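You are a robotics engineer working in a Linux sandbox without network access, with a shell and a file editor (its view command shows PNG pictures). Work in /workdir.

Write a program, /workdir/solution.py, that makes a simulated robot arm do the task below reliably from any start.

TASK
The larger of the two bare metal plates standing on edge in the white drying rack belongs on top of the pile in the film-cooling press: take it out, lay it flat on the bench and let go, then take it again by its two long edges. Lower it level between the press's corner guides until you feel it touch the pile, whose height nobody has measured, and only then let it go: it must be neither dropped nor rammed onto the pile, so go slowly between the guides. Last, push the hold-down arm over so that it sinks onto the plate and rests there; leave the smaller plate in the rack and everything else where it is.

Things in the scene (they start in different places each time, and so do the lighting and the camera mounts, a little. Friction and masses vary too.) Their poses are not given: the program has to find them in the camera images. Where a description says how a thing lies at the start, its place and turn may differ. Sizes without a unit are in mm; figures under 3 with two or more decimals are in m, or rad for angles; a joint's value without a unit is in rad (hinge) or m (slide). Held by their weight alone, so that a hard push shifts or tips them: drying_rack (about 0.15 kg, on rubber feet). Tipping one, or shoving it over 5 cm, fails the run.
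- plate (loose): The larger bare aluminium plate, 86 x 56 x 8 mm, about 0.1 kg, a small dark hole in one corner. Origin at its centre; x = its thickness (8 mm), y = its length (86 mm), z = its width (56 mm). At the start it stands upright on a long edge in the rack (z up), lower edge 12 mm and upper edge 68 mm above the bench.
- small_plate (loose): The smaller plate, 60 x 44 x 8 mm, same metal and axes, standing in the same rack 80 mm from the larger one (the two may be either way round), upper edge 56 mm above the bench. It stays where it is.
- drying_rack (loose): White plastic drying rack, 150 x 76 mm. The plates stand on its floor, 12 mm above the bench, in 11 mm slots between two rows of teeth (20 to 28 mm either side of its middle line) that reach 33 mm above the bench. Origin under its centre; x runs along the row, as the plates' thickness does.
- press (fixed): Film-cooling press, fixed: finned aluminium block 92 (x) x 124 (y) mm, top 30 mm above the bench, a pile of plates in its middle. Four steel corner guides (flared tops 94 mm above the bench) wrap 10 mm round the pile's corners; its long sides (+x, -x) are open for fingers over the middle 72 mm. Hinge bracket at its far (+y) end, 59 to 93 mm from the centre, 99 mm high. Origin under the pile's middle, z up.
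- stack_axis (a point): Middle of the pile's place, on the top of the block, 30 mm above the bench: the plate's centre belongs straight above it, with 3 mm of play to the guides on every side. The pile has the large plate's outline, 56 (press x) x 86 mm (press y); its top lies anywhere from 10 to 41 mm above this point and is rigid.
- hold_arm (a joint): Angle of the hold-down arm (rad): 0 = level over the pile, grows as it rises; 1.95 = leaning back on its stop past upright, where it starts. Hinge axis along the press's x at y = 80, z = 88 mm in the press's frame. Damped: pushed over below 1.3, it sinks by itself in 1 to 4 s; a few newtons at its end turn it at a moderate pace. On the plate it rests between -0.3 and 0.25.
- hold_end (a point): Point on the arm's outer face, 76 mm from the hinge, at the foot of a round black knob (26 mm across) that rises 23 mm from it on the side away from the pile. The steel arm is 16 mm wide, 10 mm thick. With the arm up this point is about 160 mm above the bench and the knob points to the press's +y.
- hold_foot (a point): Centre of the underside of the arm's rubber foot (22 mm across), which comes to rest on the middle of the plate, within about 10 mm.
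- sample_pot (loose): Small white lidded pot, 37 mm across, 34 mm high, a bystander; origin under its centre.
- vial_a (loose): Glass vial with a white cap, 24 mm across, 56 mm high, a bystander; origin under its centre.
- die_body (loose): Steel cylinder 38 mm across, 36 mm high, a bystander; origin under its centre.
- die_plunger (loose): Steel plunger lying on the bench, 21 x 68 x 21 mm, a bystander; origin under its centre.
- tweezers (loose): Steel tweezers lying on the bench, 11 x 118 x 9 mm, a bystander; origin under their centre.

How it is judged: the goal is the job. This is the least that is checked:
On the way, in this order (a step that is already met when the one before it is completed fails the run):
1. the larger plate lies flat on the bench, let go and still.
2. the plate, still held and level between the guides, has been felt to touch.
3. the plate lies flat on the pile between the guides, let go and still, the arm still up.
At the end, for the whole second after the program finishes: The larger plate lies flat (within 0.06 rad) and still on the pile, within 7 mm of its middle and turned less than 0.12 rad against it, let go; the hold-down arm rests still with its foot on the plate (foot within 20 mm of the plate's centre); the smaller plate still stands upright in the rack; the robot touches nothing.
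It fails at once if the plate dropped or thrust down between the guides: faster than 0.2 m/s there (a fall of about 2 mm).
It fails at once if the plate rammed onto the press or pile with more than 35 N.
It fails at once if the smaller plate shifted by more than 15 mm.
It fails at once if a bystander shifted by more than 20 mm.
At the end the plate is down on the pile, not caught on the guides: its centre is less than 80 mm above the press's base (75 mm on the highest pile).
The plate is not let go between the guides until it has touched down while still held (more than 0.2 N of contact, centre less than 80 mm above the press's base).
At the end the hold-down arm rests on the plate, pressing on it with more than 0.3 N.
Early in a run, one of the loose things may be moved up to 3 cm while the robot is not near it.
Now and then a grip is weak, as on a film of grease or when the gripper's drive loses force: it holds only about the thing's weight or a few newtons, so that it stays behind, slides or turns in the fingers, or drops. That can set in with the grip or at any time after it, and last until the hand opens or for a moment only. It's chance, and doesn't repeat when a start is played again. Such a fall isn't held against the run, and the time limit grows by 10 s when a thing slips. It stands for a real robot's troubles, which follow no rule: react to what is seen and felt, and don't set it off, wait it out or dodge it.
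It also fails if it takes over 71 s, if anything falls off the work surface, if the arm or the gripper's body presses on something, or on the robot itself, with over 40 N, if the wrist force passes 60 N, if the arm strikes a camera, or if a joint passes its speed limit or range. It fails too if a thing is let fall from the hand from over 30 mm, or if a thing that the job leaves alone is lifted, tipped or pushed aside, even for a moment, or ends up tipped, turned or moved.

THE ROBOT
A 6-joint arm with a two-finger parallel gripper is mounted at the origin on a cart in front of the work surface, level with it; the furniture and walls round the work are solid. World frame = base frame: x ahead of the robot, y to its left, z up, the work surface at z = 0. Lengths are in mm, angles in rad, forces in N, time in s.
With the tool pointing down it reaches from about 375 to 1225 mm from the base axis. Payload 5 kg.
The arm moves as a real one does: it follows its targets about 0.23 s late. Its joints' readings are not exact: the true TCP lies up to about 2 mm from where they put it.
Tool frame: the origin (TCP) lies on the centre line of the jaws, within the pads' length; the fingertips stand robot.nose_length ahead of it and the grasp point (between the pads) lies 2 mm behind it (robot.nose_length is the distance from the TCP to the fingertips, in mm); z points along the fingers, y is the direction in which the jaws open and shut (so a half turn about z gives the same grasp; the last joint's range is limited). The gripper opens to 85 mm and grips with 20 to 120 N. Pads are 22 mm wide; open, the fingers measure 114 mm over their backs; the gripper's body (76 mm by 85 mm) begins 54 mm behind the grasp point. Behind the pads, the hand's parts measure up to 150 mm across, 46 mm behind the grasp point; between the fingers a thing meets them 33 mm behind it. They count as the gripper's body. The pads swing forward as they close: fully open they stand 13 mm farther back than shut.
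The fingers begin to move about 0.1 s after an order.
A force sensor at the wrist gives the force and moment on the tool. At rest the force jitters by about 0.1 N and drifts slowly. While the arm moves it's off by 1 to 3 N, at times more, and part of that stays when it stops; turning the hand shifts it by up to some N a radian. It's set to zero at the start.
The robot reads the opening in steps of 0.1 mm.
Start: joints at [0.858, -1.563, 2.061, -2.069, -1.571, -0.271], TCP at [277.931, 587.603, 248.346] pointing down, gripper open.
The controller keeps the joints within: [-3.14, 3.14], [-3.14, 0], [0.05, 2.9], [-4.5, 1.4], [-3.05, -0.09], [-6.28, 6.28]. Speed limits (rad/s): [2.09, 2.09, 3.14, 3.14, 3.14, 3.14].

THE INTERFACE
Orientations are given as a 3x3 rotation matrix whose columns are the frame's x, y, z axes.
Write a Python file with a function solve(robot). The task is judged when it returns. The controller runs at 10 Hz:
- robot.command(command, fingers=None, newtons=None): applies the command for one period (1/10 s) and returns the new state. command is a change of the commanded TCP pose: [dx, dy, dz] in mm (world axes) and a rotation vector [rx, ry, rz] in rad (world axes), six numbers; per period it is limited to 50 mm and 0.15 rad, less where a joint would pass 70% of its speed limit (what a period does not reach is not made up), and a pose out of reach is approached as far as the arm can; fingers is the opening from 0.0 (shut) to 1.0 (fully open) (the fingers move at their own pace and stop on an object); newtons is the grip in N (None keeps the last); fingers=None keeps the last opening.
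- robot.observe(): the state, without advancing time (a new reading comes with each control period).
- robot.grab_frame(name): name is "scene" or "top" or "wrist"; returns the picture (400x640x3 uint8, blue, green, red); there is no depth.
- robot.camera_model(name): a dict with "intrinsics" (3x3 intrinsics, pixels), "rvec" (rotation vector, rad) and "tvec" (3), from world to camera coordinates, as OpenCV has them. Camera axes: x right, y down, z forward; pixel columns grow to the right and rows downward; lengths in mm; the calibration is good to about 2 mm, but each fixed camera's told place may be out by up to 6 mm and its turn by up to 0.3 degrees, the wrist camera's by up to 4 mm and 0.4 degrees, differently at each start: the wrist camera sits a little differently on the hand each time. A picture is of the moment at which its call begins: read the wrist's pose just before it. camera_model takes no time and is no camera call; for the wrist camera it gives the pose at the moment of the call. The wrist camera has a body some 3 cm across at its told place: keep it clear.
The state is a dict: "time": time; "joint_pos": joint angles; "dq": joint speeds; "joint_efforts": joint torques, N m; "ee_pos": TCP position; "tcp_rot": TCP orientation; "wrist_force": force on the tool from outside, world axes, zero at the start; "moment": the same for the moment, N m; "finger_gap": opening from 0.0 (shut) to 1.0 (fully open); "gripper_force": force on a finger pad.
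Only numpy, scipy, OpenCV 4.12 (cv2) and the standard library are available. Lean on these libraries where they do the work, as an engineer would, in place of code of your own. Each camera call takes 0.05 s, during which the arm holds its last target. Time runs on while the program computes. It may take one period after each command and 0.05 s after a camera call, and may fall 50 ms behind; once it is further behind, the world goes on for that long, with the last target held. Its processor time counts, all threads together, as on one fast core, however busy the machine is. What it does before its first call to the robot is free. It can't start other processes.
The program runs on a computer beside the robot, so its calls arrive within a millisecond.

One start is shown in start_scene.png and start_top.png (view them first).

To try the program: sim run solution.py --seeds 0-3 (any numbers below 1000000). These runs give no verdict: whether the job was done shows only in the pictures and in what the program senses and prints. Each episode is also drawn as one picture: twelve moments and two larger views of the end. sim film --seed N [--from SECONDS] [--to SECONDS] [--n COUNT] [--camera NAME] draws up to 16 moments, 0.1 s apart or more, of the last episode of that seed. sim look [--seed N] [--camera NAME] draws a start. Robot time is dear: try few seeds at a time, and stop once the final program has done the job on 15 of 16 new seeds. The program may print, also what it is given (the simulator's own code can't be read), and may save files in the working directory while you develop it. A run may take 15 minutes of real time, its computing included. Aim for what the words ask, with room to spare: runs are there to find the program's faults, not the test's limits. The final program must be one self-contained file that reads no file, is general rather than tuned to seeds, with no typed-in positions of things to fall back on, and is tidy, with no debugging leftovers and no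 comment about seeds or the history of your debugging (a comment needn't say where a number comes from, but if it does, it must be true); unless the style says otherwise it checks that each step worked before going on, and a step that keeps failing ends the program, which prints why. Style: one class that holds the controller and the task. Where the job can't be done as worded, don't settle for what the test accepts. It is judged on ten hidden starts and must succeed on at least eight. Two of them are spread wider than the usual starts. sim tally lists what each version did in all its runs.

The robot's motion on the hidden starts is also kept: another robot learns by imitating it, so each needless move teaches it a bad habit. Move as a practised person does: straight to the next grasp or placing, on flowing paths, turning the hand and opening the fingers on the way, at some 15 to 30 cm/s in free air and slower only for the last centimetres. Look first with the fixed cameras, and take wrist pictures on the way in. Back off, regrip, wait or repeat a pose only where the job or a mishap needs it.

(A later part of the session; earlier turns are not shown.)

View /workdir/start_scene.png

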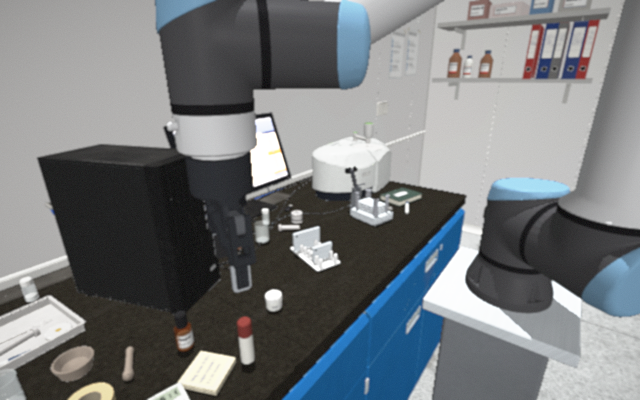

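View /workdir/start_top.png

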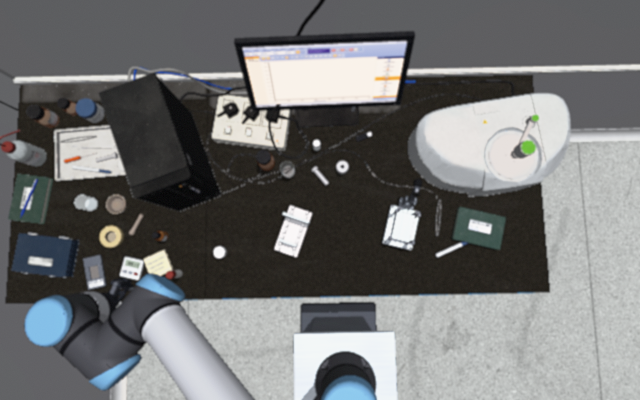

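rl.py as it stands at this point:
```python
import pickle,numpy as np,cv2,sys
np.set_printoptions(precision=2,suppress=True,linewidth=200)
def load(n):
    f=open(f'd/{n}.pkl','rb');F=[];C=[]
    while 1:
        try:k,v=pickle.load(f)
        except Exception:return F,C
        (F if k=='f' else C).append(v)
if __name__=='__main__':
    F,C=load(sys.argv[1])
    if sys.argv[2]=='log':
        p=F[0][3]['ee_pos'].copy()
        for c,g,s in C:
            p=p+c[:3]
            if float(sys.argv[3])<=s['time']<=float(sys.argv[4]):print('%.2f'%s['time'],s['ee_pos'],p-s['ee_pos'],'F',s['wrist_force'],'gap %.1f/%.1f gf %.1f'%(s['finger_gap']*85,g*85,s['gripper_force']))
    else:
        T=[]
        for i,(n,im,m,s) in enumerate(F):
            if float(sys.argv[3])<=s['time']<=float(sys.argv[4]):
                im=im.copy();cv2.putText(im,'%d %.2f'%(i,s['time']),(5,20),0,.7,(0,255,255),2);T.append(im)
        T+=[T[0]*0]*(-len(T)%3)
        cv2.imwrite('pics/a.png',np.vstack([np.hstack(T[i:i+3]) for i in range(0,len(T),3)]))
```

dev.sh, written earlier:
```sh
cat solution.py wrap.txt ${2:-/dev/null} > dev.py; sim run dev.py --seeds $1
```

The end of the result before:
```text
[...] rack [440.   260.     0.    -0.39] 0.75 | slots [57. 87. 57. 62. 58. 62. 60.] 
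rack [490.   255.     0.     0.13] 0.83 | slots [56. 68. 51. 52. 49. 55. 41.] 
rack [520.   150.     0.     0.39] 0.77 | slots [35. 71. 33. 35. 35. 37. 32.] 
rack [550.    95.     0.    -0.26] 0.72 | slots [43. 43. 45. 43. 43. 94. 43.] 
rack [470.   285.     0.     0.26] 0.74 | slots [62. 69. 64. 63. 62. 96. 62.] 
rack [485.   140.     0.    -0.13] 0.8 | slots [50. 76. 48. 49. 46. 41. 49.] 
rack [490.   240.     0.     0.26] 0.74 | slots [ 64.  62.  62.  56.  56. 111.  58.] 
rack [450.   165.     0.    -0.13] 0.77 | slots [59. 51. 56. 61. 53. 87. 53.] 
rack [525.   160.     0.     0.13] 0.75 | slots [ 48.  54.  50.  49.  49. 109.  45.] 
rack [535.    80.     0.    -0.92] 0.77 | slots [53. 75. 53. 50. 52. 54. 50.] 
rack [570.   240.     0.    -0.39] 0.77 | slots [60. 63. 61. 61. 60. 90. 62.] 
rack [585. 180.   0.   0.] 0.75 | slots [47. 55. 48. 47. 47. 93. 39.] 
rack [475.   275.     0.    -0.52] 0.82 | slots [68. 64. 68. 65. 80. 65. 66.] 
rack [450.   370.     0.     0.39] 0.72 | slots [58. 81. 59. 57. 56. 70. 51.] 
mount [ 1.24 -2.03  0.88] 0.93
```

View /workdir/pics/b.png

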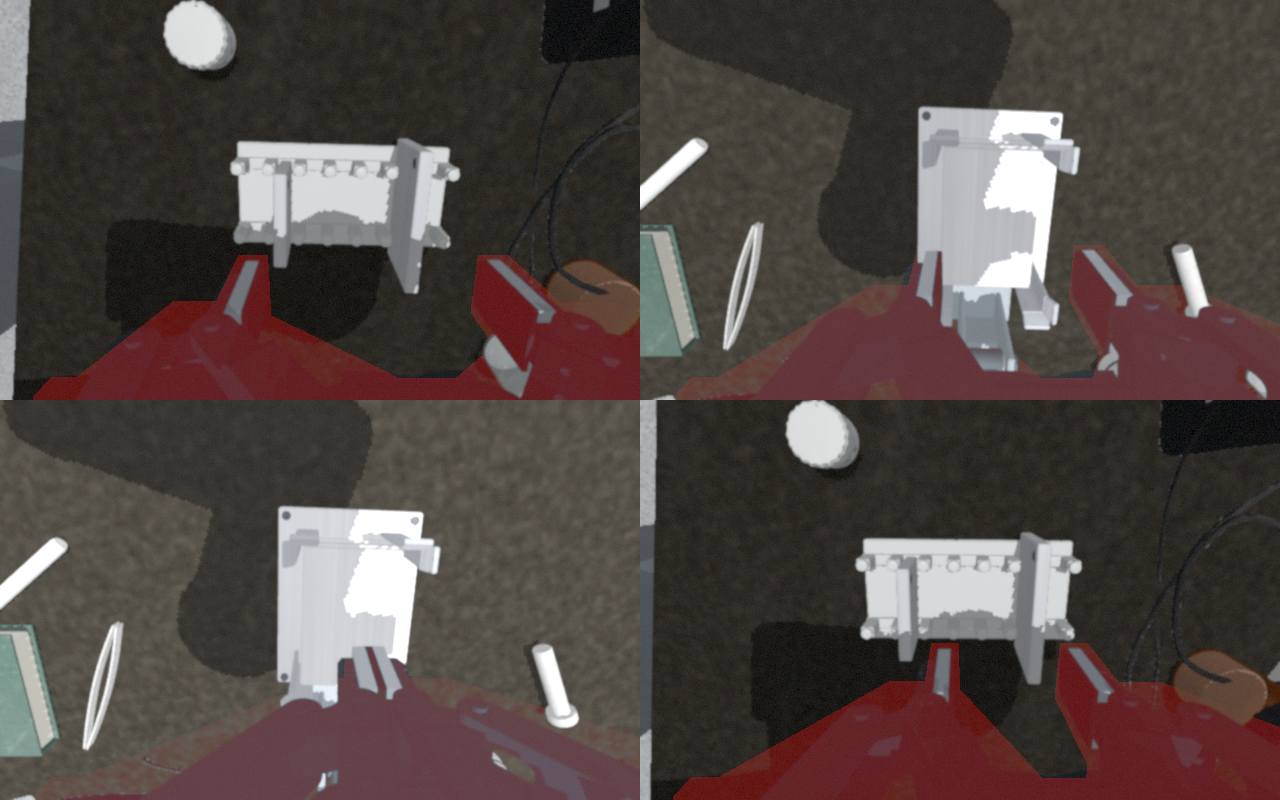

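```bash
cd /workdir; bash dev.sh 0
```

```text
seed 0: ran (32.66 s, 0.06 s of it while the program computed)
  peaks (forces smoothed over 0.04 s; joint_speed as a share of its limit): {'wrist_N': 26.09, 'joint_speed': 0.4}
  printed:
    LOG r_48405
    rack [500.   265.     0.     0.26] 0.69 press [ 475.   -110.      0.     -0.26] 0.68
    rack [498.78 265.12  -0.02   0.24] 186 0.99
    mount [ 1.2  -2.04  1.41] 0.91
    slots [ 55.  58.  55.  56.  54. 123.  54.]
    rack [493.14 261.77  -0.16   0.24] 186 0.68
    plate 40 [531.9  273.29  39.3    0.24] [ 0.38  2.15 -0.54] 41 0.98
    rack [493.19 261.87  -0.03   0.23] 186 0.68
    plate 40 [532.01 273.15  39.38   0.24] [ 0.37  1.96 -0.59] 42 1.0
    closed True 6.779098360655737 43.09415102005005 [-2.612 -0.456  5.856]
    spot [406.  60.   0.] 3.56 34
    edge down True -0.6712856119945343
    flat [395.33  86.09  -1.24   3.55] 0.95 118 1.0 expected [394.61  85.58   0.     3.56]
    closed True 55.06288056206088 19.951098561286926 [-4.333 -1.611 10.252]
    held [-0.034  0.006  0.89  -0.   ] 70 1.0
    held [-0.149 -0.003  1.325 -0.002] 70 1.0
    press [ 472.226 -114.835   -0.716   -0.301] 57 1.0 [ 474. -108.  126.]
    press [ 472.261 -114.882   -0.781   -0.301] 58 1.0 [ 473. -112.  126.]
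    press [ 472.239 -114.925   -0.932   -0.302] 58 1.0 [ 472. -115.  126.]
    press [ 472.055 -114.743   -0.989   -0.303] 54 1.0 [ 472. -115.   88.]
    pile True 65.37735743364897 [-2.276 -0.444  4.006]
seed 0 drawn, picture: /workdir/pics/film_22_0.png
1 run
```

```bash
cd /workdir; python3 rl.py r_48405 log 3 29;  python3 rl.py r_48405 im 2 16.5; cp pics/a.png pics/b.png; python3 rl.py r_48405 im 16.5 40
```

View /workdir/pics/b.png

View /workdir/pics/a.png

View /workdir/pics/film_22_0.png

```text
3.06 [532.43 273.35 105.96] [ -0.43  -0.21 -17.09] F [-0.63 -0.04  0.66] gap 38.5/36.6 gf 0.0
3.16 [532.29 273.27  98.37] [ -0.28  -0.13 -17.08] F [-1.17 -0.17 -0.52] gap 36.5/34.8 gf 0.0
3.26 [532.19 273.22  90.69] [ -0.19  -0.07 -15.64] F [-0.4   0.06  0.14] gap 34.9/33.4 gf 0.0
3.36 [532.14 273.18  83.63] [ -0.14  -0.03 -12.82] F [-0.84 -0.66 -0.52] gap 33.3/32.4 gf 0.0
3.46 [532.06 273.16  77.74] [-0.05 -0.02 -8.49] F [-0.86  0.07 -0.07] gap 32.4/32.0 gf 0.0
3.56 [531.99 273.15  73.64] [ 0.02 -0.01 -4.39] F [-0.67 -0.51 -0.45] gap 32.0/32.0 gf 0.0
3.66 [531.97 273.15  71.34] [ 0.04 -0.01 -2.1 ] F [-0.99 -0.22 -0.5 ] gap 32.0/32.0 gf 0.0
3.76 [531.97 273.15  70.21] [ 0.04 -0.   -0.96] F [-0.77 -0.08 -0.1 ] gap 32.0/0.0 gf 0.0
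3.86 [531.99 273.16  69.7 ] [ 0.01 -0.01 -0.45] F [-0.78 -0.09 -0.09] gap 18.8/0.0 gf 0.0
3.96 [532.11 273.19  69.56] [-0.11 -0.04 -0.32] F [-1.62 -0.18  4.29] gap 6.8/0.0 gf 42.8
4.06 [532.18 273.2   69.54] [-0.17 -0.05 -0.3 ] F [-2.61 -0.46  5.86] gap 6.8/0.0 gf 43.1
4.21 [532.14 273.19  69.65] [-0.13 -0.05  3.2 ] F [-0.91 -0.22  0.01] gap 6.8/0.0 gf 42.3
4.31 [531.84 273.12  70.93] [ 0.17  0.03 11.2 ] F [-0.71 -0.01 -2.05] gap 6.8/0.0 gf 42.2
4.41 [531.81 273.1   75.5 ] [ 0.2   0.04 19.33] F [-1.25  0.55 -1.63] gap 6.8/0.0 gf 42.2
4.51 [531.92 273.13  83.59] [ 0.09  0.02 25.07] F [-0.49 -0.01 -2.06] gap 6.8/0.0 gf 42.2
4.61 [532.07 273.16  94.33] [-0.06 -0.02 27.03] F [-0.48  0.23 -1.26] gap 6.8/0.0 gf 42.2
4.71 [532.22 273.19 106.13] [-0.21 -0.04 24.52] F [-1.13 -0.74 -0.77] gap 6.8/0.0 gf 42.2
4.81 [532.25 273.17 117.05] [-1.03 -1.01 17.19] F [-0.97 -0.7  -0.92] gap 6.8/0.0 gf 42.2
4.91 [531.86 272.71 125.14] [-2.93 -3.37  9.11] F [-0.07 -0.1  -0.55] gap 6.8/0.0 gf 42.2
5.01 [530.61 271.27 129.82] [-5.31 -6.42  4.43] F [-0.2  -0.27 -0.8 ] gap 6.8/0.0 gf 42.2
5.11 [528.3  268.49 132.09] [-7.82 -9.62  2.15] F [-1.52 -0.04 -1.51] gap 6.8/0.0 gf 42.2
5.21 [524.9  264.27 133.13] [-10.32 -12.69   1.11] F [-0.46 -0.86 -1.59] gap 6.8/0.0 gf 42.2
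5.36 [518.7  256.58 133.72] [-10.94 -13.44   0.53] F [-0.89  0.16 -0.68] gap 6.8/0.0 gf 42.2
5.46 [513.87 250.62 133.8 ] [-13.7  -16.87   0.45] F [-1.53 -0.37 -0.64] gap 6.8/0.0 gf 42.2
5.56 [507.83 243.19 133.75] [-15.88 -19.62   0.5 ] F [-0.53 -0.05  0.16] gap 6.8/0.0 gf 42.2
5.66 [500.77 234.48 133.65] [-17.54 -21.7    0.59] F [-0.49  0.17 -0.55] gap 6.8/0.0 gf 42.2
5.76 [492.85 224.79 133.53] [-18.68 -23.22   0.71] F [-0.67 -1.61 -0.47] gap 6.8/0.0 gf 42.2
5.86 [484.28 214.36 133.4 ] [-19.37 -24.26   0.84] F [-1.   -1.34 -1.  ] gap 6.8/0.0 gf 42.2
5.96 [475.32 203.42 133.3 ] [-19.75 -24.87   0.95] F [-0.03 -0.32 -0.47] gap 6.8/0.0 gf 42.2
6.06 [466.14 192.17 133.18] [-19.81 -25.06   1.07] F [-0.39 -0.58 -0.9 ] gap 6.8/0.0 gf 42.2
6.16 [456.94 180.76 133.07] [-19.65 -24.83   1.18] F [-1.98 -0.9  -0.29] gap 6.8/0.0 gf 42.2
6.26 [447.94 169.44 132.96] [-19.3  -24.23   1.28] F [-2.74 -1.98 -0.28] gap 6.8/0.0 gf 42.2
6.36 [439.24 158.37 132.82] [-18.76 -23.26   1.42] F [-1.49 -1.4  -0.95] gap 6.8/0.0 gf 42.2
6.46 [431.01 147.79 132.69] [-18.03 -21.97   1.56] F [-1.48 -1.56 -1.61] gap 6.8/0.0 gf 42.2
6.56 [423.32 137.84 132.55] [-17.06 -20.32   1.7 ] F [-3.26 -3.04 -1.16] gap 6.8/0.0 gf 42.2
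6.71 [413.29 125.43 132.46] [-12.81 -15.05  -0.32] F [-0.36 -1.54  0.08] gap 6.8/0.0 gf 42.2
6.81 [408.21 118.76 131.65] [-12.43 -14.2   -5.29] F [-0.95 -2.44 -0.63] gap 6.8/0.0 gf 42.2
6.91 [403.42 112.59 128.5 ] [-11.11 -12.34 -10.77] F [-2.19 -1.2   0.19] gap 6.8/0.0 gf 42.2
7.01 [399.13 107.23 122.99] [ -8.93  -9.59 -15.93] F [-1.71 -2.06  0.09] gap 6.8/0.0 gf 42.2
7.11 [395.59 103.02 115.29] [ -6.01  -6.14 -20.12] F [-1.86 -1.36 -0.14] gap 6.8/0.0 gf 42.2
7.21 [393.06 100.2  105.95] [ -3.48  -3.33 -23.08] F [-1.86 -1.72 -0.32] gap 6.8/0.0 gf 42.2
7.31 [391.58  98.6   95.49] [ -2.    -1.72 -24.52] F [-1.13 -1.67 -0.62] gap 6.8/0.0 gf 42.2
7.41 [390.8   97.8   84.43] [ -1.22  -0.93 -24.12] F [-1.73 -1.2  -0.45] gap 6.8/0.0 gf 42.2
7.51 [390.38  97.4   73.51] [ -0.8   -0.52 -21.84] F [-1.55 -1.52 -1.15] gap 6.8/0.0 gf 42.2
7.61 [390.19  97.21  63.6 ] [ -0.61  -0.33 -17.7 ] F [-1.18 -1.8  -1.57] gap 6.8/0.0 gf 42.2
7.71 [389.89  97.05  55.41] [ -0.31  -0.17 -11.62] F [-1.4  -1.29 -1.26] gap 6.8/0.0 gf 42.2
7.81 [389.71  96.95  49.79] [-0.13 -0.07 -6.  ] F [-0.82 -1.53 -1.48] gap 6.8/0.0 gf 42.2
7.91 [389.62  96.92  46.68] [-0.04 -0.04 -2.89] F [-1.3  -1.3  -0.62] gap 6.8/0.0 gf 42.2
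8.01 [389.55  96.89  45.08] [ 0.03 -0.01 -1.29] F [-1.3  -2.05 -0.87] gap 6.8/0.0 gf 42.2
8.11 [389.55  96.89  44.33] [ 0.03 -0.02 -0.85] F [-1.05 -1.85 -0.73] gap 6.8/0.0 gf 42.2
8.21 [389.54  96.9   43.89] [ 0.04 -0.02 -0.7 ] F [-1.29 -1.69 -0.56] gap 6.8/0.0 gf 42.2
8.31 [389.54  96.89  43.55] [ 0.04 -0.02 -0.66] F [-1.21 -1.93 -0.68] gap 6.8/0.0 gf 42.2
8.41 [389.53  96.9   43.21] [ 0.05 -0.02 -0.63] F [-1.25 -1.96 -0.64] gap 6.8/0.0 gf 42.2
8.51 [389.54  96.9   42.91] [ 0.04 -0.02 -0.63] F [-1.21 -1.58 -0.78] gap 6.8/0.0 gf 42.2
8.61 [389.53  96.88  42.61] [ 0.05 -0.01 -0.62] F [-1.21 -2.02 -0.81] gap 6.8/0.0 gf 42.2
8.71 [389.54  96.9   42.31] [ 0.04 -0.02 -0.62] F [-1.11 -2.08 -0.61] gap 6.8/0.0 gf 42.2
8.81 [389.53  96.89  42.01] [ 0.05 -0.02 -0.62] F [-1.1  -1.9  -0.75] gap 6.8/0.0 gf 42.2
8.91 [389.53  96.89  41.71] [ 0.05 -0.01 -0.62] F [-1.19 -2.01 -0.65] gap 6.8/0.0 gf 42.2
9.01 [389.54  96.89  41.41] [ 0.04 -0.01 -0.63] F [-1.13 -1.83 -0.63] gap 6.8/0.0 gf 42.2
9.11 [389.53  96.89  41.1 ] [ 0.05 -0.01 -0.62] F [-1.39 -1.96 -0.7 ] gap 6.8/0.0 gf 42.2
9.21 [389.53  96.9   40.8 ] [ 0.05 -0.02 -0.61] F [-1.41 -2.13 -0.87] gap 6.8/0.0 gf 42.2
9.31 [389.54  96.88  40.53] [ 0.04 -0.   -0.64] F [-1.43 -2.09  0.16] gap 6.8/0.0 gf 42.3
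9.41 [389.6   96.88  40.29] [-0.02  0.   -0.71] F [-1.92 -1.54  2.22] gap 6.8/0.0 gf 42.5
9.51 [389.64  96.86  40.12] [-0.06  0.02  0.18] F [-2.31 -1.2   3.74] gap 6.8/0.0 gf 42.7
9.66 [389.64  96.9   40.18] [-0.24  0.38 -0.2 ] F [-1.11 -2.36  2.06] gap 6.8/2.2 gf 42.5
9.76 [389.6   97.08  40.16] [-0.66  1.25 -0.98] F [-0.92 -2.81  2.46] gap 6.8/7.9 gf 42.4
9.86 [389.34  97.62  39.77] [-1.04  2.13 -1.69] F [-1.11 -2.46  1.42] gap 7.9/15.7 gf 4.3
9.96 [388.86  98.54  39.01] [-1.25  2.77 -2.12] F [-1.31 -2.01 -0.26] gap 15.6/24.3 gf 0.2
10.06 [388.29  99.74  38.08] [-1.32  3.   -2.29] F [-0.93 -1.4  -0.09] gap 24.2/32.1 gf 0.2
10.16 [387.71 101.06  37.1 ] [-1.3   2.94 -1.58] F [-1.21 -1.44 -0.48] gap 32.0/40.0 gf 0.2
10.26 [387.11 102.38  36.39] [-1.13  2.59  0.12] F [-1.6  -1.73 -0.54] gap 40.0/47.8 gf 0.2
10.36 [386.58 103.57  36.35] [-0.92  2.13  1.87] F [-1.09 -2.22 -0.39] gap 47.7/55.0 gf 0.2
10.46 [386.16 104.57  37.07] [-0.83  1.87  2.85] F [-1.1  -1.82  0.15] gap 54.9/62.2 gf 0.0
10.56 [385.79 105.43  38.27] [-0.72  1.56  2.97] F [-1.1  -1.81  0.38] gap 62.1/67.8 gf 0.0
10.66 [385.47 106.15  39.55] [-0.49  1.07  2.21] F [-0.75 -2.25  0.52] gap 67.8/70.0 gf 0.0
10.76 [385.25 106.67  40.64] [-0.27  0.55  2.23] F [-1.39 -2.15  0.59] gap 70.0/70.4 gf 0.0
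10.86 [385.1  106.95  41.74] [-0.13  0.27  3.91] F [-1.27 -2.09  0.18] gap 70.4/71.6 gf 0.0
10.96 [385.06 107.03  43.41] [ 0.18 -0.41  5.85] F [-0.84 -1.71 -0.26] gap 71.5/73.0 gf 0.0
11.06 [385.12 106.83  45.79] [ 0.85 -1.85  7.08] F [-0.95 -1.41 -0.14] gap 73.0/74.4 gf 0.0
11.16 [385.46 105.87  48.56] [ 1.6  -3.32  7.09] F [-2.13 -0.84 -0.47] gap 74.4/75.6 gf 0.0
11.26 [386.1  103.95  51.03] [ 2.27 -4.35  5.73] F [-1.83 -1.94  0.39] gap 75.5/76.0 gf 0.0
11.36 [386.99 101.25  52.59] [ 2.8  -4.85  4.17] F [-1.66 -1.88  0.47] gap 76.0/76.0 gf 0.0
11.46 [388.03  98.12  53.07] [ 3.19 -4.92  3.69] F [-0.79 -2.06 -0.38] gap 76.0/76.0 gf 0.0
11.56 [389.14  95.    52.97] [ 3.39 -4.74  3.79] F [-1.83 -2.07  0.68] gap 76.0/76.0 gf 0.0
11.66 [390.29  92.18  52.89] [ 3.31 -4.35  3.87] F [-0.87 -2.73  1.29] gap 76.0/76.0 gf 0.0
11.81 [392.1   89.01  53.9 ] [ 2.35 -2.74  2.86] F [-1.39 -2.5   0.66] gap 76.0/76.0 gf 0.0
11.91 [393.07  87.66  54.63] [ 1.91 -1.82  0.31] F [-0.42 -2.44  0.86] gap 76.0/75.7 gf 0.0
12.01 [393.99  86.7   54.63] [ 1.23 -0.69 -4.48] F [-0.98 -2.8  -0.2 ] gap 75.7/75.1 gf 0.0
12.11 [394.68  86.22  52.8 ] [ 0.66 -0.13 -9.43] F [-0.91 -2.36  0.34] gap 75.1/74.1 gf 0.0
12.21 [395.12  86.07  48.9 ] [  0.21   0.01 -13.3 ] F [-1.16 -2.55  0.79] gap 74.2/73.0 gf 0.0
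12.31 [395.34  86.05  43.17] [ -0.01   0.03 -15.34] F [-1.01 -2.02  0.31] gap 73.0/71.9 gf 0.0
12.41 [395.46  86.04  36.43] [ -0.13   0.05 -15.38] F [-1.75 -1.33 -0.1 ] gap 71.9/70.9 gf 0.0
12.51 [395.49  86.05  29.57] [ -0.15   0.03 -13.32] F [-1.34 -0.87 -0.43] gap 71.0/70.3 gf 0.0
12.61 [395.44  86.06  23.55] [-0.1   0.03 -9.11] F [-1.44 -1.14 -0.06] gap 70.3/70.0 gf 0.0
12.71 [395.36  86.07  19.2 ] [-0.02  0.01 -4.77] F [-1.28 -2.26 -0.02] gap 70.0/70.0 gf 0.0
12.81 [395.31  86.09  16.73] [ 0.02 -0.01 -2.29] F [-1.08 -1.41 -0.03] gap 70.0/70.0 gf 0.0
12.91 [395.31  86.1   15.52] [ 0.02 -0.01 -1.08] F [-1.11 -1.96 -0.13] gap 70.0/70.0 gf 0.0
13.01 [395.32  86.1   14.93] [ 0.02 -0.01 -0.49] F [-0.94 -2.14  0.18] gap 70.0/70.0 gf 0.0
13.11 [395.32  86.09  14.66] [ 0.01 -0.   -0.22] F [-1.01 -1.75  0.04] gap 70.0/0.0 gf 0.0
13.21 [395.34  86.1   14.54] [-0.   -0.01 -0.11] F [-0.99 -1.91  0.16] gap 57.0/0.0 gf 0.0
13.31 [395.54  86.06  14.64] [-0.21  0.03 -0.2 ] F [-3.6  -1.45  9.02] gap 55.1/0.0 gf 19.8
13.41 [395.55  86.05  14.63] [-0.22  0.04 -0.19] F [-4.33 -1.61 10.25] gap 55.1/0.0 gf 20.0
13.56 [395.49  86.07  14.83] [-0.15  0.02  4.42] F [-1.26 -2.   -1.28] gap 55.1/0.0 gf 21.5
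13.66 [395.2   86.12  16.78] [ 0.14 -0.04 15.16] F [-1.16 -2.1  -1.85] gap 55.1/0.0 gf 21.5
13.76 [395.22  86.1   23.01] [ 0.11 -0.01 26.87] F [-1.12 -2.   -1.82] gap 55.1/0.0 gf 21.5
13.86 [395.52  86.03  34.21] [-0.18  0.06 36.23] F [-2.   -1.74 -1.91] gap 55.1/0.0 gf 21.5
13.96 [395.97  85.93  49.6 ] [-0.64  0.15 41.4 ] F [-2.83 -2.26 -0.28] gap 55.1/0.0 gf 21.5
14.11 [396.47  85.67  74.34] [ 0.43 -3.44 34.6 ] F [-1.03 -1.44 -0.3 ] gap 55.1/0.0 gf 21.5
14.21 [397.07  83.93  89.43] [  4.17 -12.37  32.19] F [-0.84 -1.18 -0.59] gap 55.1/0.0 gf 21.5
14.36 [400.05  76.49 108.85] [  7.74 -21.04  17.58] F [-1.58 -1.45 -0.65] gap 55.1/0.0 gf 21.5
14.46 [403.55  67.56 117.04] [ 12.44 -32.31   9.39] F [-1.59 -1.08 -0.77] gap 55.1/0.0 gf 21.5
14.61 [411.32  48.45 123.28] [ 13.98 -36.12   3.16] F [-1.48 -1.67 -0.33] gap 55.1/0.0 gf 21.5
14.71 [417.7   32.95 124.98] [ 17.46 -44.91   1.46] F [-1.65 -1.07 -0.8 ] gap 55.1/0.0 gf 21.5
14.86 [428.73   6.25 126.1 ] [ 16.3  -42.49   0.34] F [-2.51 -1.78 -2.17] gap 55.1/0.0 gf 21.5
14.96 [436.27 -12.18 126.35] [ 18.08 -46.99   0.09] F [-2.21 -1.59 -0.17] gap 55.1/0.0 gf 21.5
15.11 [447.69 -40.29 126.58] [ 14.86 -39.07  -0.14] F [-1.85 -0.27 -0.19] gap 55.1/0.0 gf 21.5
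15.21 [454.53 -57.44 126.57] [ 14.57 -38.04  -0.14] F [-1.86 -1.56 -0.87] gap 55.1/0.0 gf 21.5
15.36 [463.65 -80.4  126.6 ] [  9.78 -25.74  -0.17] F [-0.81 -2.27 -1.67] gap 55.1/0.0 gf 21.5
15.46 [468.11 -91.92 126.54] [  6.89 -18.08  -0.1 ] F [-0.7  -0.74 -0.36] gap 55.1/0.0 gf 21.5
15.61 [ 472.46 -103.23  126.48] [ 2.54 -6.77 -0.05] F [-0.69 -1.85 -1.04] gap 55.1/0.0 gf 21.5
15.71 [ 473.76 -106.76  126.43] [ 1.24 -3.24  0.01] F [-0.88 -1.24 -0.57] gap 55.1/0.0 gf 21.5
15.91 [ 474.66 -109.31  126.37] [-0.12 -1.44  0.06] F [-1.31 -0.66 -1.29] gap 55.1/0.0 gf 21.5
16.01 [ 474.6  -110.    126.38] [-1.06 -2.39  0.06] F [-1.57 -0.81 -0.75] gap 55.1/0.0 gf 21.5
16.11 [ 474.16 -111.    126.37] [-1.62 -3.04  0.06] F [-1.32 -1.   -0.94] gap 55.1/0.0 gf 21.5
16.21 [ 473.48 -112.25  126.38] [-1.39 -2.53  0.06] F [-1.34 -1.44 -1.33] gap 55.1/0.0 gf 21.5
16.36 [ 472.6  -113.76  126.37] [-0.51 -1.03  0.07] F [-1.24 -1.31 -1.03] gap 55.1/0.0 gf 21.5
16.46 [ 472.31 -114.25  126.38] [-0.2  -0.56  0.06] F [-1.53 -1.23 -0.88] gap 55.1/0.0 gf 21.5
16.56 [ 472.16 -114.53  126.38] [-0.05 -0.3   0.06] F [-1.51 -1.11 -1.14] gap 55.1/0.0 gf 21.5
16.66 [ 472.09 -114.65  126.37] [ 0.03 -0.18  0.07] F [-1.36 -0.99 -0.98] gap 55.1/0.0 gf 21.5
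16.81 [ 472.07 -114.76  126.36] [ 0.05 -0.07 -0.41] F [-1.55 -0.76 -1.06] gap 55.1/0.0 gf 21.5
16.91 [ 472.07 -114.76  126.12] [ 0.05 -0.07 -1.58] F [-1.14 -1.04 -0.97] gap 55.1/0.0 gf 21.5
17.01 [ 472.08 -114.78  125.44] [ 0.03 -0.05 -3.06] F [-1.23 -1.26 -0.86] gap 55.1/0.0 gf 21.5
17.11 [ 472.08 -114.78  124.1 ] [ 0.04 -0.05 -4.5 ] F [-1.39 -0.82 -0.26] gap 55.1/0.0 gf 21.5
17.21 [ 472.08 -114.79  122.13] [ 0.03 -0.04 -5.8 ] F [-1.24 -1.16 -1.18] gap 55.1/0.0 gf 21.5
17.31 [ 472.09 -114.79  119.55] [ 0.03 -0.04 -6.84] F [-1.87 -1.07 -1.11] gap 55.1/0.0 gf 21.5
17.41 [ 472.08 -114.78  116.49] [ 0.04 -0.05 -7.61] F [-1.39 -1.06 -1.4 ] gap 55.1/0.0 gf 21.5
17.51 [ 472.09 -114.8   113.08] [ 0.03 -0.04 -8.09] F [-1.4  -1.02 -1.53] gap 55.1/0.0 gf 21.5
17.61 [ 472.09 -114.8   109.43] [ 0.03 -0.04 -8.26] F [-1.36 -0.4  -1.28] gap 55.1/0.0 gf 21.5
17.71 [ 472.08 -114.8   105.68] [ 0.04 -0.03 -8.13] F [-2.19 -1.12 -1.15] gap 55.1/0.0 gf 21.5
17.81 [ 472.08 -114.79  101.98] [ 0.04 -0.05 -7.7 ] F [-1.46 -1.16 -0.99] gap 55.1/0.0 gf 21.5
17.91 [ 472.08 -114.8    98.47] [ 0.03 -0.03 -6.98] F [-1.36 -0.57 -1.28] gap 55.1/0.0 gf 21.5
18.01 [ 472.08 -114.79   95.27] [ 0.04 -0.04 -5.94] F [-1.71 -0.82 -1.12] gap 55.1/0.0 gf 21.5
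18.11 [ 472.07 -114.8    92.53] [ 0.05 -0.04 -4.6 ] F [-1.54 -0.94 -1.15] gap 55.1/0.0 gf 21.5
18.21 [ 472.04 -114.78   90.36] [ 0.08 -0.06 -2.92] F [-1.84 -1.23 -1.38] gap 55.1/0.0 gf 21.5
18.31 [ 472.04 -114.77   88.92] [ 0.08 -0.07 -1.48] F [-1.38 -1.25 -0.83] gap 55.1/0.0 gf 21.5
18.41 [ 472.04 -114.76   88.11] [ 0.08 -0.07 -0.67] F [-1.42 -1.17 -0.87] gap 55.1/0.0 gf 21.5
18.56 [ 472.04 -114.78   87.6 ] [ 0.08 -0.05 -0.31] F [-1.63 -1.16 -0.81] gap 55.1/0.0 gf 21.5
18.66 [ 472.06 -114.78   87.42] [ 0.06 -0.05 -0.29] F [-1.24 -1.1  -1.22] gap 55.1/0.0 gf 21.5
18.76 [ 472.06 -114.78   87.26] [ 0.06 -0.06 -0.28] F [-1.48 -1.04 -0.89] gap 55.1/0.0 gf 21.5
18.86 [ 472.05 -114.77   87.11] [ 0.07 -0.06 -0.27] F [-1.38 -0.87 -0.95] gap 55.1/0.0 gf 21.5
18.96 [ 472.05 -114.78   86.96] [ 0.07 -0.06 -0.27] F [-1.42 -1.1  -0.88] gap 55.1/0.0 gf 21.5
19.06 [ 472.06 -114.78   86.82] [ 0.06 -0.06 -0.28] F [-1.5  -1.22 -0.78] gap 55.1/0.0 gf 21.5
19.16 [ 472.06 -114.78   86.67] [ 0.06 -0.06 -0.28] F [-1.51 -1.12 -0.88] gap 55.1/0.0 gf 21.5
19.26 [ 472.05 -114.77   86.5 ] [ 0.07 -0.07 -0.27] F [-1.54 -1.01 -1.02] gap 55.1/0.0 gf 21.5
19.36 [ 472.06 -114.77   86.36] [ 0.06 -0.06 -0.27] F [-1.62 -1.13 -1.37] gap 55.1/0.0 gf 21.5
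19.46 [ 472.05 -114.77   86.21] [ 0.07 -0.06 -0.27] F [-1.55 -1.   -0.92] gap 55.1/0.0 gf 21.5
19.56 [ 472.06 -114.79   86.07] [ 0.06 -0.04 -0.29] F [-1.24 -1.13 -0.9 ] gap 55.1/0.0 gf 21.5
19.66 [ 472.06 -114.79   85.92] [ 0.06 -0.05 -0.28] F [-1.44 -0.81 -0.94] gap 55.1/0.0 gf 21.5
19.76 [ 472.05 -114.78   85.76] [ 0.07 -0.06 -0.27] F [-1.36 -0.98 -1.08] gap 55.1/0.0 gf 21.5
19.86 [ 472.05 -114.77   85.62] [ 0.07 -0.06 -0.28] F [-1.36 -1.07 -0.81] gap 55.1/0.0 gf 21.5
19.96 [ 472.06 -114.78   85.46] [ 0.06 -0.05 -0.28] F [-1.34 -1.02 -0.75] gap 55.1/0.0 gf 21.5
20.06 [ 472.05 -114.79   85.32] [ 0.07 -0.05 -0.28] F [-1.18 -1.13 -0.97] gap 55.1/0.0 gf 21.5
20.16 [ 472.05 -114.76   85.15] [ 0.07 -0.07 -0.27] F [-1.22 -1.01 -0.97] gap 55.1/0.0 gf 21.5
20.26 [ 472.04 -114.77   85.  ] [ 0.08 -0.07 -0.26] F [-1.26 -0.88 -0.85] gap 55.1/0.0 gf 21.5
20.36 [ 472.06 -114.78   84.87] [ 0.06 -0.06 -0.28] F [-1.46 -0.86 -0.92] gap 55.1/0.0 gf 21.5
20.46 [ 472.05 -114.78   84.71] [ 0.06 -0.05 -0.27] F [-1.33 -1.01 -0.96] gap 55.1/0.0 gf 21.5
20.56 [ 472.04 -114.77   84.55] [ 0.08 -0.06 -0.27] F [-1.27 -1.03 -0.96] gap 55.1/0.0 gf 21.5
20.66 [ 472.05 -114.77   84.4 ] [ 0.07 -0.07 -0.27] F [-1.33 -1.02 -1.11] gap 55.1/0.0 gf 21.5
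20.76 [ 472.07 -114.79   84.28] [ 0.05 -0.05 -0.29] F [-1.17 -1.02 -1.09] gap 55.1/0.0 gf 21.5
20.86 [ 472.05 -114.77   84.11] [ 0.07 -0.07 -0.27] F [-1.24 -1.12 -0.85] gap 55.1/0.0 gf 21.5
20.96 [ 472.06 -114.77   83.96] [ 0.06 -0.06 -0.28] F [-1.25 -1.   -0.86] gap 55.1/0.0 gf 21.5
21.06 [ 472.05 -114.77   83.81] [ 0.06 -0.06 -0.27] F [-1.34 -1.13 -0.94] gap 55.1/0.0 gf 21.5
21.16 [ 472.05 -114.78   83.67] [ 0.07 -0.05 -0.28] F [-1.29 -1.08 -1.05] gap 55.1/0.0 gf 21.5
21.26 [ 472.05 -114.76   83.51] [ 0.07 -0.07 -0.27] F [-1.22 -1.07 -0.94] gap 55.1/0.0 gf 21.5
21.36 [ 472.06 -114.78   83.36] [ 0.06 -0.05 -0.27] F [-1.33 -0.9  -0.84] gap 55.1/0.0 gf 21.5
21.46 [ 472.05 -114.78   83.22] [ 0.06 -0.06 -0.28] F [-1.36 -0.76 -1.11] gap 55.1/0.0 gf 21.5
21.56 [ 472.05 -114.76   83.05] [ 0.07 -0.07 -0.26] F [-1.42 -0.83 -0.91] gap 55.1/0.0 gf 21.5
21.66 [ 472.06 -114.77   82.91] [ 0.06 -0.07 -0.28] F [-1.4  -0.8  -1.06] gap 55.1/0.0 gf 21.5
21.76 [ 472.06 -114.78   82.76] [ 0.06 -0.06 -0.28] F [-1.41 -0.78 -0.88] gap 55.1/0.0 gf 21.5
21.86 [ 472.06 -114.79   82.62] [ 0.06 -0.04 -0.28] F [-1.26 -1.07 -0.92] gap 55.1/0.0 gf 21.5
21.96 [ 472.05 -114.77   82.45] [ 0.07 -0.07 -0.26] F [-1.12 -0.68 -0.95] gap 55.1/0.0 gf 21.5
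22.06 [ 472.05 -114.77   82.31] [ 0.07 -0.07 -0.27] F [-1.3  -0.84 -0.9 ] gap 55.1/0.0 gf 21.5
22.16 [ 472.05 -114.78   82.16] [ 0.07 -0.06 -0.27] F [-1.5  -0.76 -0.99] gap 55.1/0.0 gf 21.5
22.26 [ 472.07 -114.79   82.02] [ 0.05 -0.05 -0.28] F [-1.35 -0.88 -0.93] gap 55.1/0.0 gf 21.5
22.36 [ 472.05 -114.77   81.87] [ 0.07 -0.07 -0.28] F [-1.45 -0.69 -0.9 ] gap 55.1/0.0 gf 21.5
22.46 [ 472.05 -114.77   81.71] [ 0.07 -0.06 -0.27] F [-1.36 -0.67 -1.04] gap 55.1/0.0 gf 21.5
22.56 [ 472.06 -114.78   81.57] [ 0.06 -0.06 -0.28] F [-1.29 -1.03 -0.94] gap 55.1/0.0 gf 21.5
22.66 [ 472.05 -114.77   81.41] [ 0.07 -0.07 -0.27] F [-1.43 -0.88 -0.92] gap 55.1/0.0 gf 21.5
22.76 [ 472.04 -114.77   81.24] [ 0.08 -0.06 -0.26] F [-1.59 -0.82 -0.85] gap 55.1/0.0 gf 21.5
22.86 [ 472.05 -114.78   81.11] [ 0.07 -0.05 -0.27] F [-1.1  -0.76 -1.05] gap 55.1/0.0 gf 21.5
22.96 [ 472.05 -114.77   80.96] [ 0.07 -0.07 -0.27] F [-1.68 -0.65 -1.02] gap 55.1/0.0 gf 21.5
23.06 [ 472.04 -114.77   80.8 ] [ 0.08 -0.06 -0.26] F [-1.54 -1.01 -0.82] gap 55.1/0.0 gf 21.5
23.16 [ 472.04 -114.77   80.66] [ 0.07 -0.06 -0.27] F [-1.56 -0.83 -0.8 ] gap 55.1/0.0 gf 21.5
23.26 [ 472.07 -114.78   80.53] [ 0.05 -0.05 -0.29] F [-1.38 -0.97 -0.92] gap 55.1/0.0 gf 21.5
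23.36 [ 472.05 -114.77   80.36] [ 0.07 -0.06 -0.27] F [-1.28 -0.9  -0.91] gap 55.1/0.0 gf 21.5
23.46 [ 472.06 -114.78   80.22] [ 0.06 -0.05 -0.29] F [-1.32 -0.98 -0.82] gap 55.1/0.0 gf 21.5
23.56 [ 472.05 -114.77   80.06] [ 0.07 -0.06 -0.28] F [-1.25 -0.91 -0.88] gap 55.1/0.0 gf 21.5
23.66 [ 472.06 -114.78   79.92] [ 0.06 -0.05 -0.28] F [-1.46 -0.92 -1.04] gap 55.1/0.0 gf 21.5
23.76 [ 472.14 -114.82   79.85] [-0.02 -0.01 -0.36] F [-1.9  -0.55  2.5 ] gap 55.1/0.0 gf 21.8
23.86 [ 472.23 -114.89   79.81] [-0.11  0.05  0.03] F [-2.28 -0.44  4.01] gap 55.1/0.0 gf 22.0
24.01 [ 472.22 -114.89   79.85] [-0.11  0.06 -0.01] F [-1.29 -1.24  1.06] gap 55.1/17.6 gf 21.7
24.11 [ 472.18 -114.86   79.86] [-0.06  0.03 -0.02] F [-1.04 -1.01  0.63] gap 55.1/50.4 gf 21.6
24.21 [ 472.16 -114.85   79.86] [-0.05  0.01 -0.02] F [-1.16 -1.11  0.15] gap 55.1/68.0 gf 21.6
24.31 [ 472.12 -114.82   79.84] [ 0.   -0.02  0.  ] F [-1.46 -1.04  0.18] gap 67.2/68.0 gf 0.0
24.41 [ 472.12 -114.82   79.85] [ 0.   -0.02 -0.  ] F [-1.43 -0.8   0.18] gap 67.9/68.0 gf 0.0
24.51 [ 472.08 -114.79   80.02] [ 0.04 -0.04  3.67] F [-1.49 -1.31  0.04] gap 67.9/68.0 gf 0.0
24.61 [ 472.04 -114.78   81.73] [ 0.08 -0.05 12.38] F [-0.9  -0.89 -0.08] gap 67.9/68.0 gf 0.0
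24.71 [ 472.03 -114.78   86.87] [ 0.09 -0.06 22.6 ] F [-2.09 -1.19 -0.75] gap 67.9/68.0 gf 0.0
24.81 [ 472.17 -114.87   96.39] [-0.05  0.04 31.74] F [-2.48 -0.6  -0.63] gap 67.9/68.0 gf 0.0
24.91 [ 472.4  -115.03  109.96] [-0.28  0.2  38.47] F [-1.86 -0.25 -0.84] gap 67.9/68.0 gf 0.0
25.01 [ 472.64 -115.21  126.62] [-0.52  0.37 42.1 ] F [-2.15 -2.14 -0.36] gap 67.9/68.0 gf 0.0
25.16 [ 473.12 -115.35  152.09] [ 3.22 -0.8  35.29] F [-1.92 -1.98  0.48] gap 67.9/66.1 gf 0.0
25.26 [ 474.89 -115.88  167.58] [12.91 -3.85 35.16] F [-1.59 -2.1   0.38] gap 66.1/60.9 gf 0.0
25.36 [ 480.57 -117.67  183.06] [24.1  -7.33 30.1 ] F [-3.19 -0.92  0.92] gap 61.0/53.3 gf 0.0
25.46 [ 490.98 -120.98  196.64] [ 34.19 -10.42  20.36] F [-2.6  -0.13  0.4 ] gap 53.4/44.1 gf 0.0
25.56 [ 505.79 -125.68  206.64] [ 41.7  -12.69  10.36] F [-1.57 -0.54 -0.01] gap 44.1/34.0 gf 0.0
25.66 [ 523.96 -131.43  212.5 ] [ 45.84 -13.91   4.5 ] F [-2.64 -0.08  0.02] gap 34.2/23.9 gf 0.0
25.76 [ 544.11 -137.8   215.5 ] [ 46.18 -13.94   1.5 ] F [-1.83 -0.25  1.67] gap 24.1/14.7 gf 0.0
25.86 [ 564.61 -144.21  216.86] [ 42.57 -12.81   0.14] F [-0.67 -1.16  0.43] gap 14.8/7.1 gf 0.0
25.96 [ 583.74 -150.15  217.23] [ 34.9  -10.44  -4.45] F [-1.07 -1.4   1.19] gap 7.1/1.9 gf 0.0
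26.06 [ 599.7  -155.06  215.52] [ 23.15  -6.85 -13.3 ] F [-1.46 -1.81  1.27] gap 1.9/0.0 gf 0.0
26.16 [ 610.88 -158.46  210.19] [ 11.97  -3.45 -21.69] F [ 0.07 -2.07 -0.44] gap 0.0/0.0 gf 0.0
26.26 [ 617.22 -160.34  201.07] [  5.63  -1.57 -26.29] F [-1.09 -1.3   0.49] gap 0.0/0.0 gf 0.0
26.36 [ 620.36 -161.27  189.68] [  2.49  -0.63 -25.46] F [-1.29 -2.11  0.16] gap 0.0/0.0 gf 0.0
26.46 [ 621.72 -161.63  178.39] [  0.1    0.04 -18.39] F [-1.19 -1.07 -0.08] gap 0.0/0.0 gf 0.0
26.56 [ 621.81 -161.63  169.74] [-2.87  0.95 -9.74] F [-1.   -0.86 -0.6 ] gap 0.0/0.0 gf 0.0
26.66 [ 620.6  -161.26  164.69] [-6.09  1.97 -4.69] F [-1.24 -0.14  0.17] gap 0.0/0.0 gf 0.0
26.76 [ 618.01 -160.42  162.18] [-9.16  2.89 -2.18] F [-1.37 -1.6  -0.53] gap 0.0/0.0 gf 0.0
26.86 [ 614.04 -159.17  161.01] [-11.78   3.71  -1.01] F [-2.01 -0.94  0.09] gap 0.0/0.0 gf 0.0
26.96 [ 610.3  -158.15  161.81] [-15.24   4.94  -1.81] F [15.33 -1.92 17.17] gap 0.0/0.0 gf 8.1
27.06 [ 605.38 -156.87  162.93] [-17.84   6.01  -2.93] F [15.33 -4.68 17.82] gap 0.0/0.0 gf 8.3
27.16 [ 597.97 -154.58  162.3 ] [-17.95   6.07  -2.3 ] F [ 8.26 -4.95 11.03] gap -0.0/0.0 gf 5.2
27.26 [ 590.07 -152.    161.47] [-17.25   5.74  -1.47] F [ 5.27 -2.97  6.46] gap -0.0/0.0 gf 3.3
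27.36 [ 582.57 -149.57  161.1 ] [-16.34   5.38  -1.1 ] F [ 4.42 -2.47  6.59] gap -0.0/0.0 gf 3.2
27.46 [ 575.5  -147.36  160.99] [-14.94   4.93  -0.99] F [ 2.96 -2.41  5.33] gap -0.0/0.0 gf 2.4
27.56 [ 568.88 -145.22  160.76] [-12.74   4.18  -0.76] F [ 1.58 -2.16  3.15] gap -0.0/0.0 gf 1.6
27.66 [ 563.13 -143.37  160.52] [-9.88  3.23 -0.52] F [ 0.33 -1.48  2.27] gap -0.0/0.0 gf 1.0
27.76 [ 558.57 -141.87  160.29] [-6.34  2.05 -0.29] F [-0.86 -1.16  1.38] gap -0.0/0.0 gf 0.5
27.86 [ 555.45 -140.86  160.22] [-3.23  1.04  2.  ] F [-1.51 -1.32 -0.2 ] gap -0.0/0.0 gf 0.1
27.96 [ 553.71 -140.25  161.08] [-1.48  0.43  6.69] F [-1.42 -1.07 -0.47] gap 0.0/0.0 gf 0.0
28.06 [ 552.88 -140.    163.83] [-0.65  0.18 11.17] F [-1.12 -1.19  0.19] gap 0.0/0.0 gf 0.0
28.16 [ 552.52 -139.9   168.52] [-0.3   0.08 13.7 ] F [-0.99 -0.96 -0.48] gap 0.0/0.0 gf 0.0
28.31 [ 552.4  -139.88  176.72] [-0.17  0.07 11.05] F [-1.62 -0.84  0.01] gap 0.0/0.0 gf 0.0
28.41 [ 552.34 -139.85  181.57] [-0.12  0.04  8.43] F [-1.72 -1.45  0.57] gap 0.0/0.0 gf 0.0
28.51 [ 552.34 -139.86  185.47] [-0.11  0.04  4.53] F [-1.84 -1.41  0.23] gap 0.0/0.0 gf 0.0
28.61 [ 552.3  -139.85  187.82] [-0.08  0.04  2.18] F [-1.36 -1.16 -0.16] gap 0.0/0.0 gf 0.0
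28.76 [ 552.26 -139.82  189.32] [-0.04  0.    0.68] F [-1.4  -0.86  0.17] gap 0.0/0.0 gf 0.0
28.86 [ 552.26 -139.83  189.72] [-0.04  0.01  0.28] F [-1.3  -0.74  0.13] gap 0.0/0.0 gf 0.0
28.96 [ 552.22 -139.8   189.84] [ 0.01 -0.01  0.16] F [-1.3  -0.8  -0.03] gap 0.0/0.0 gf 0.0
```

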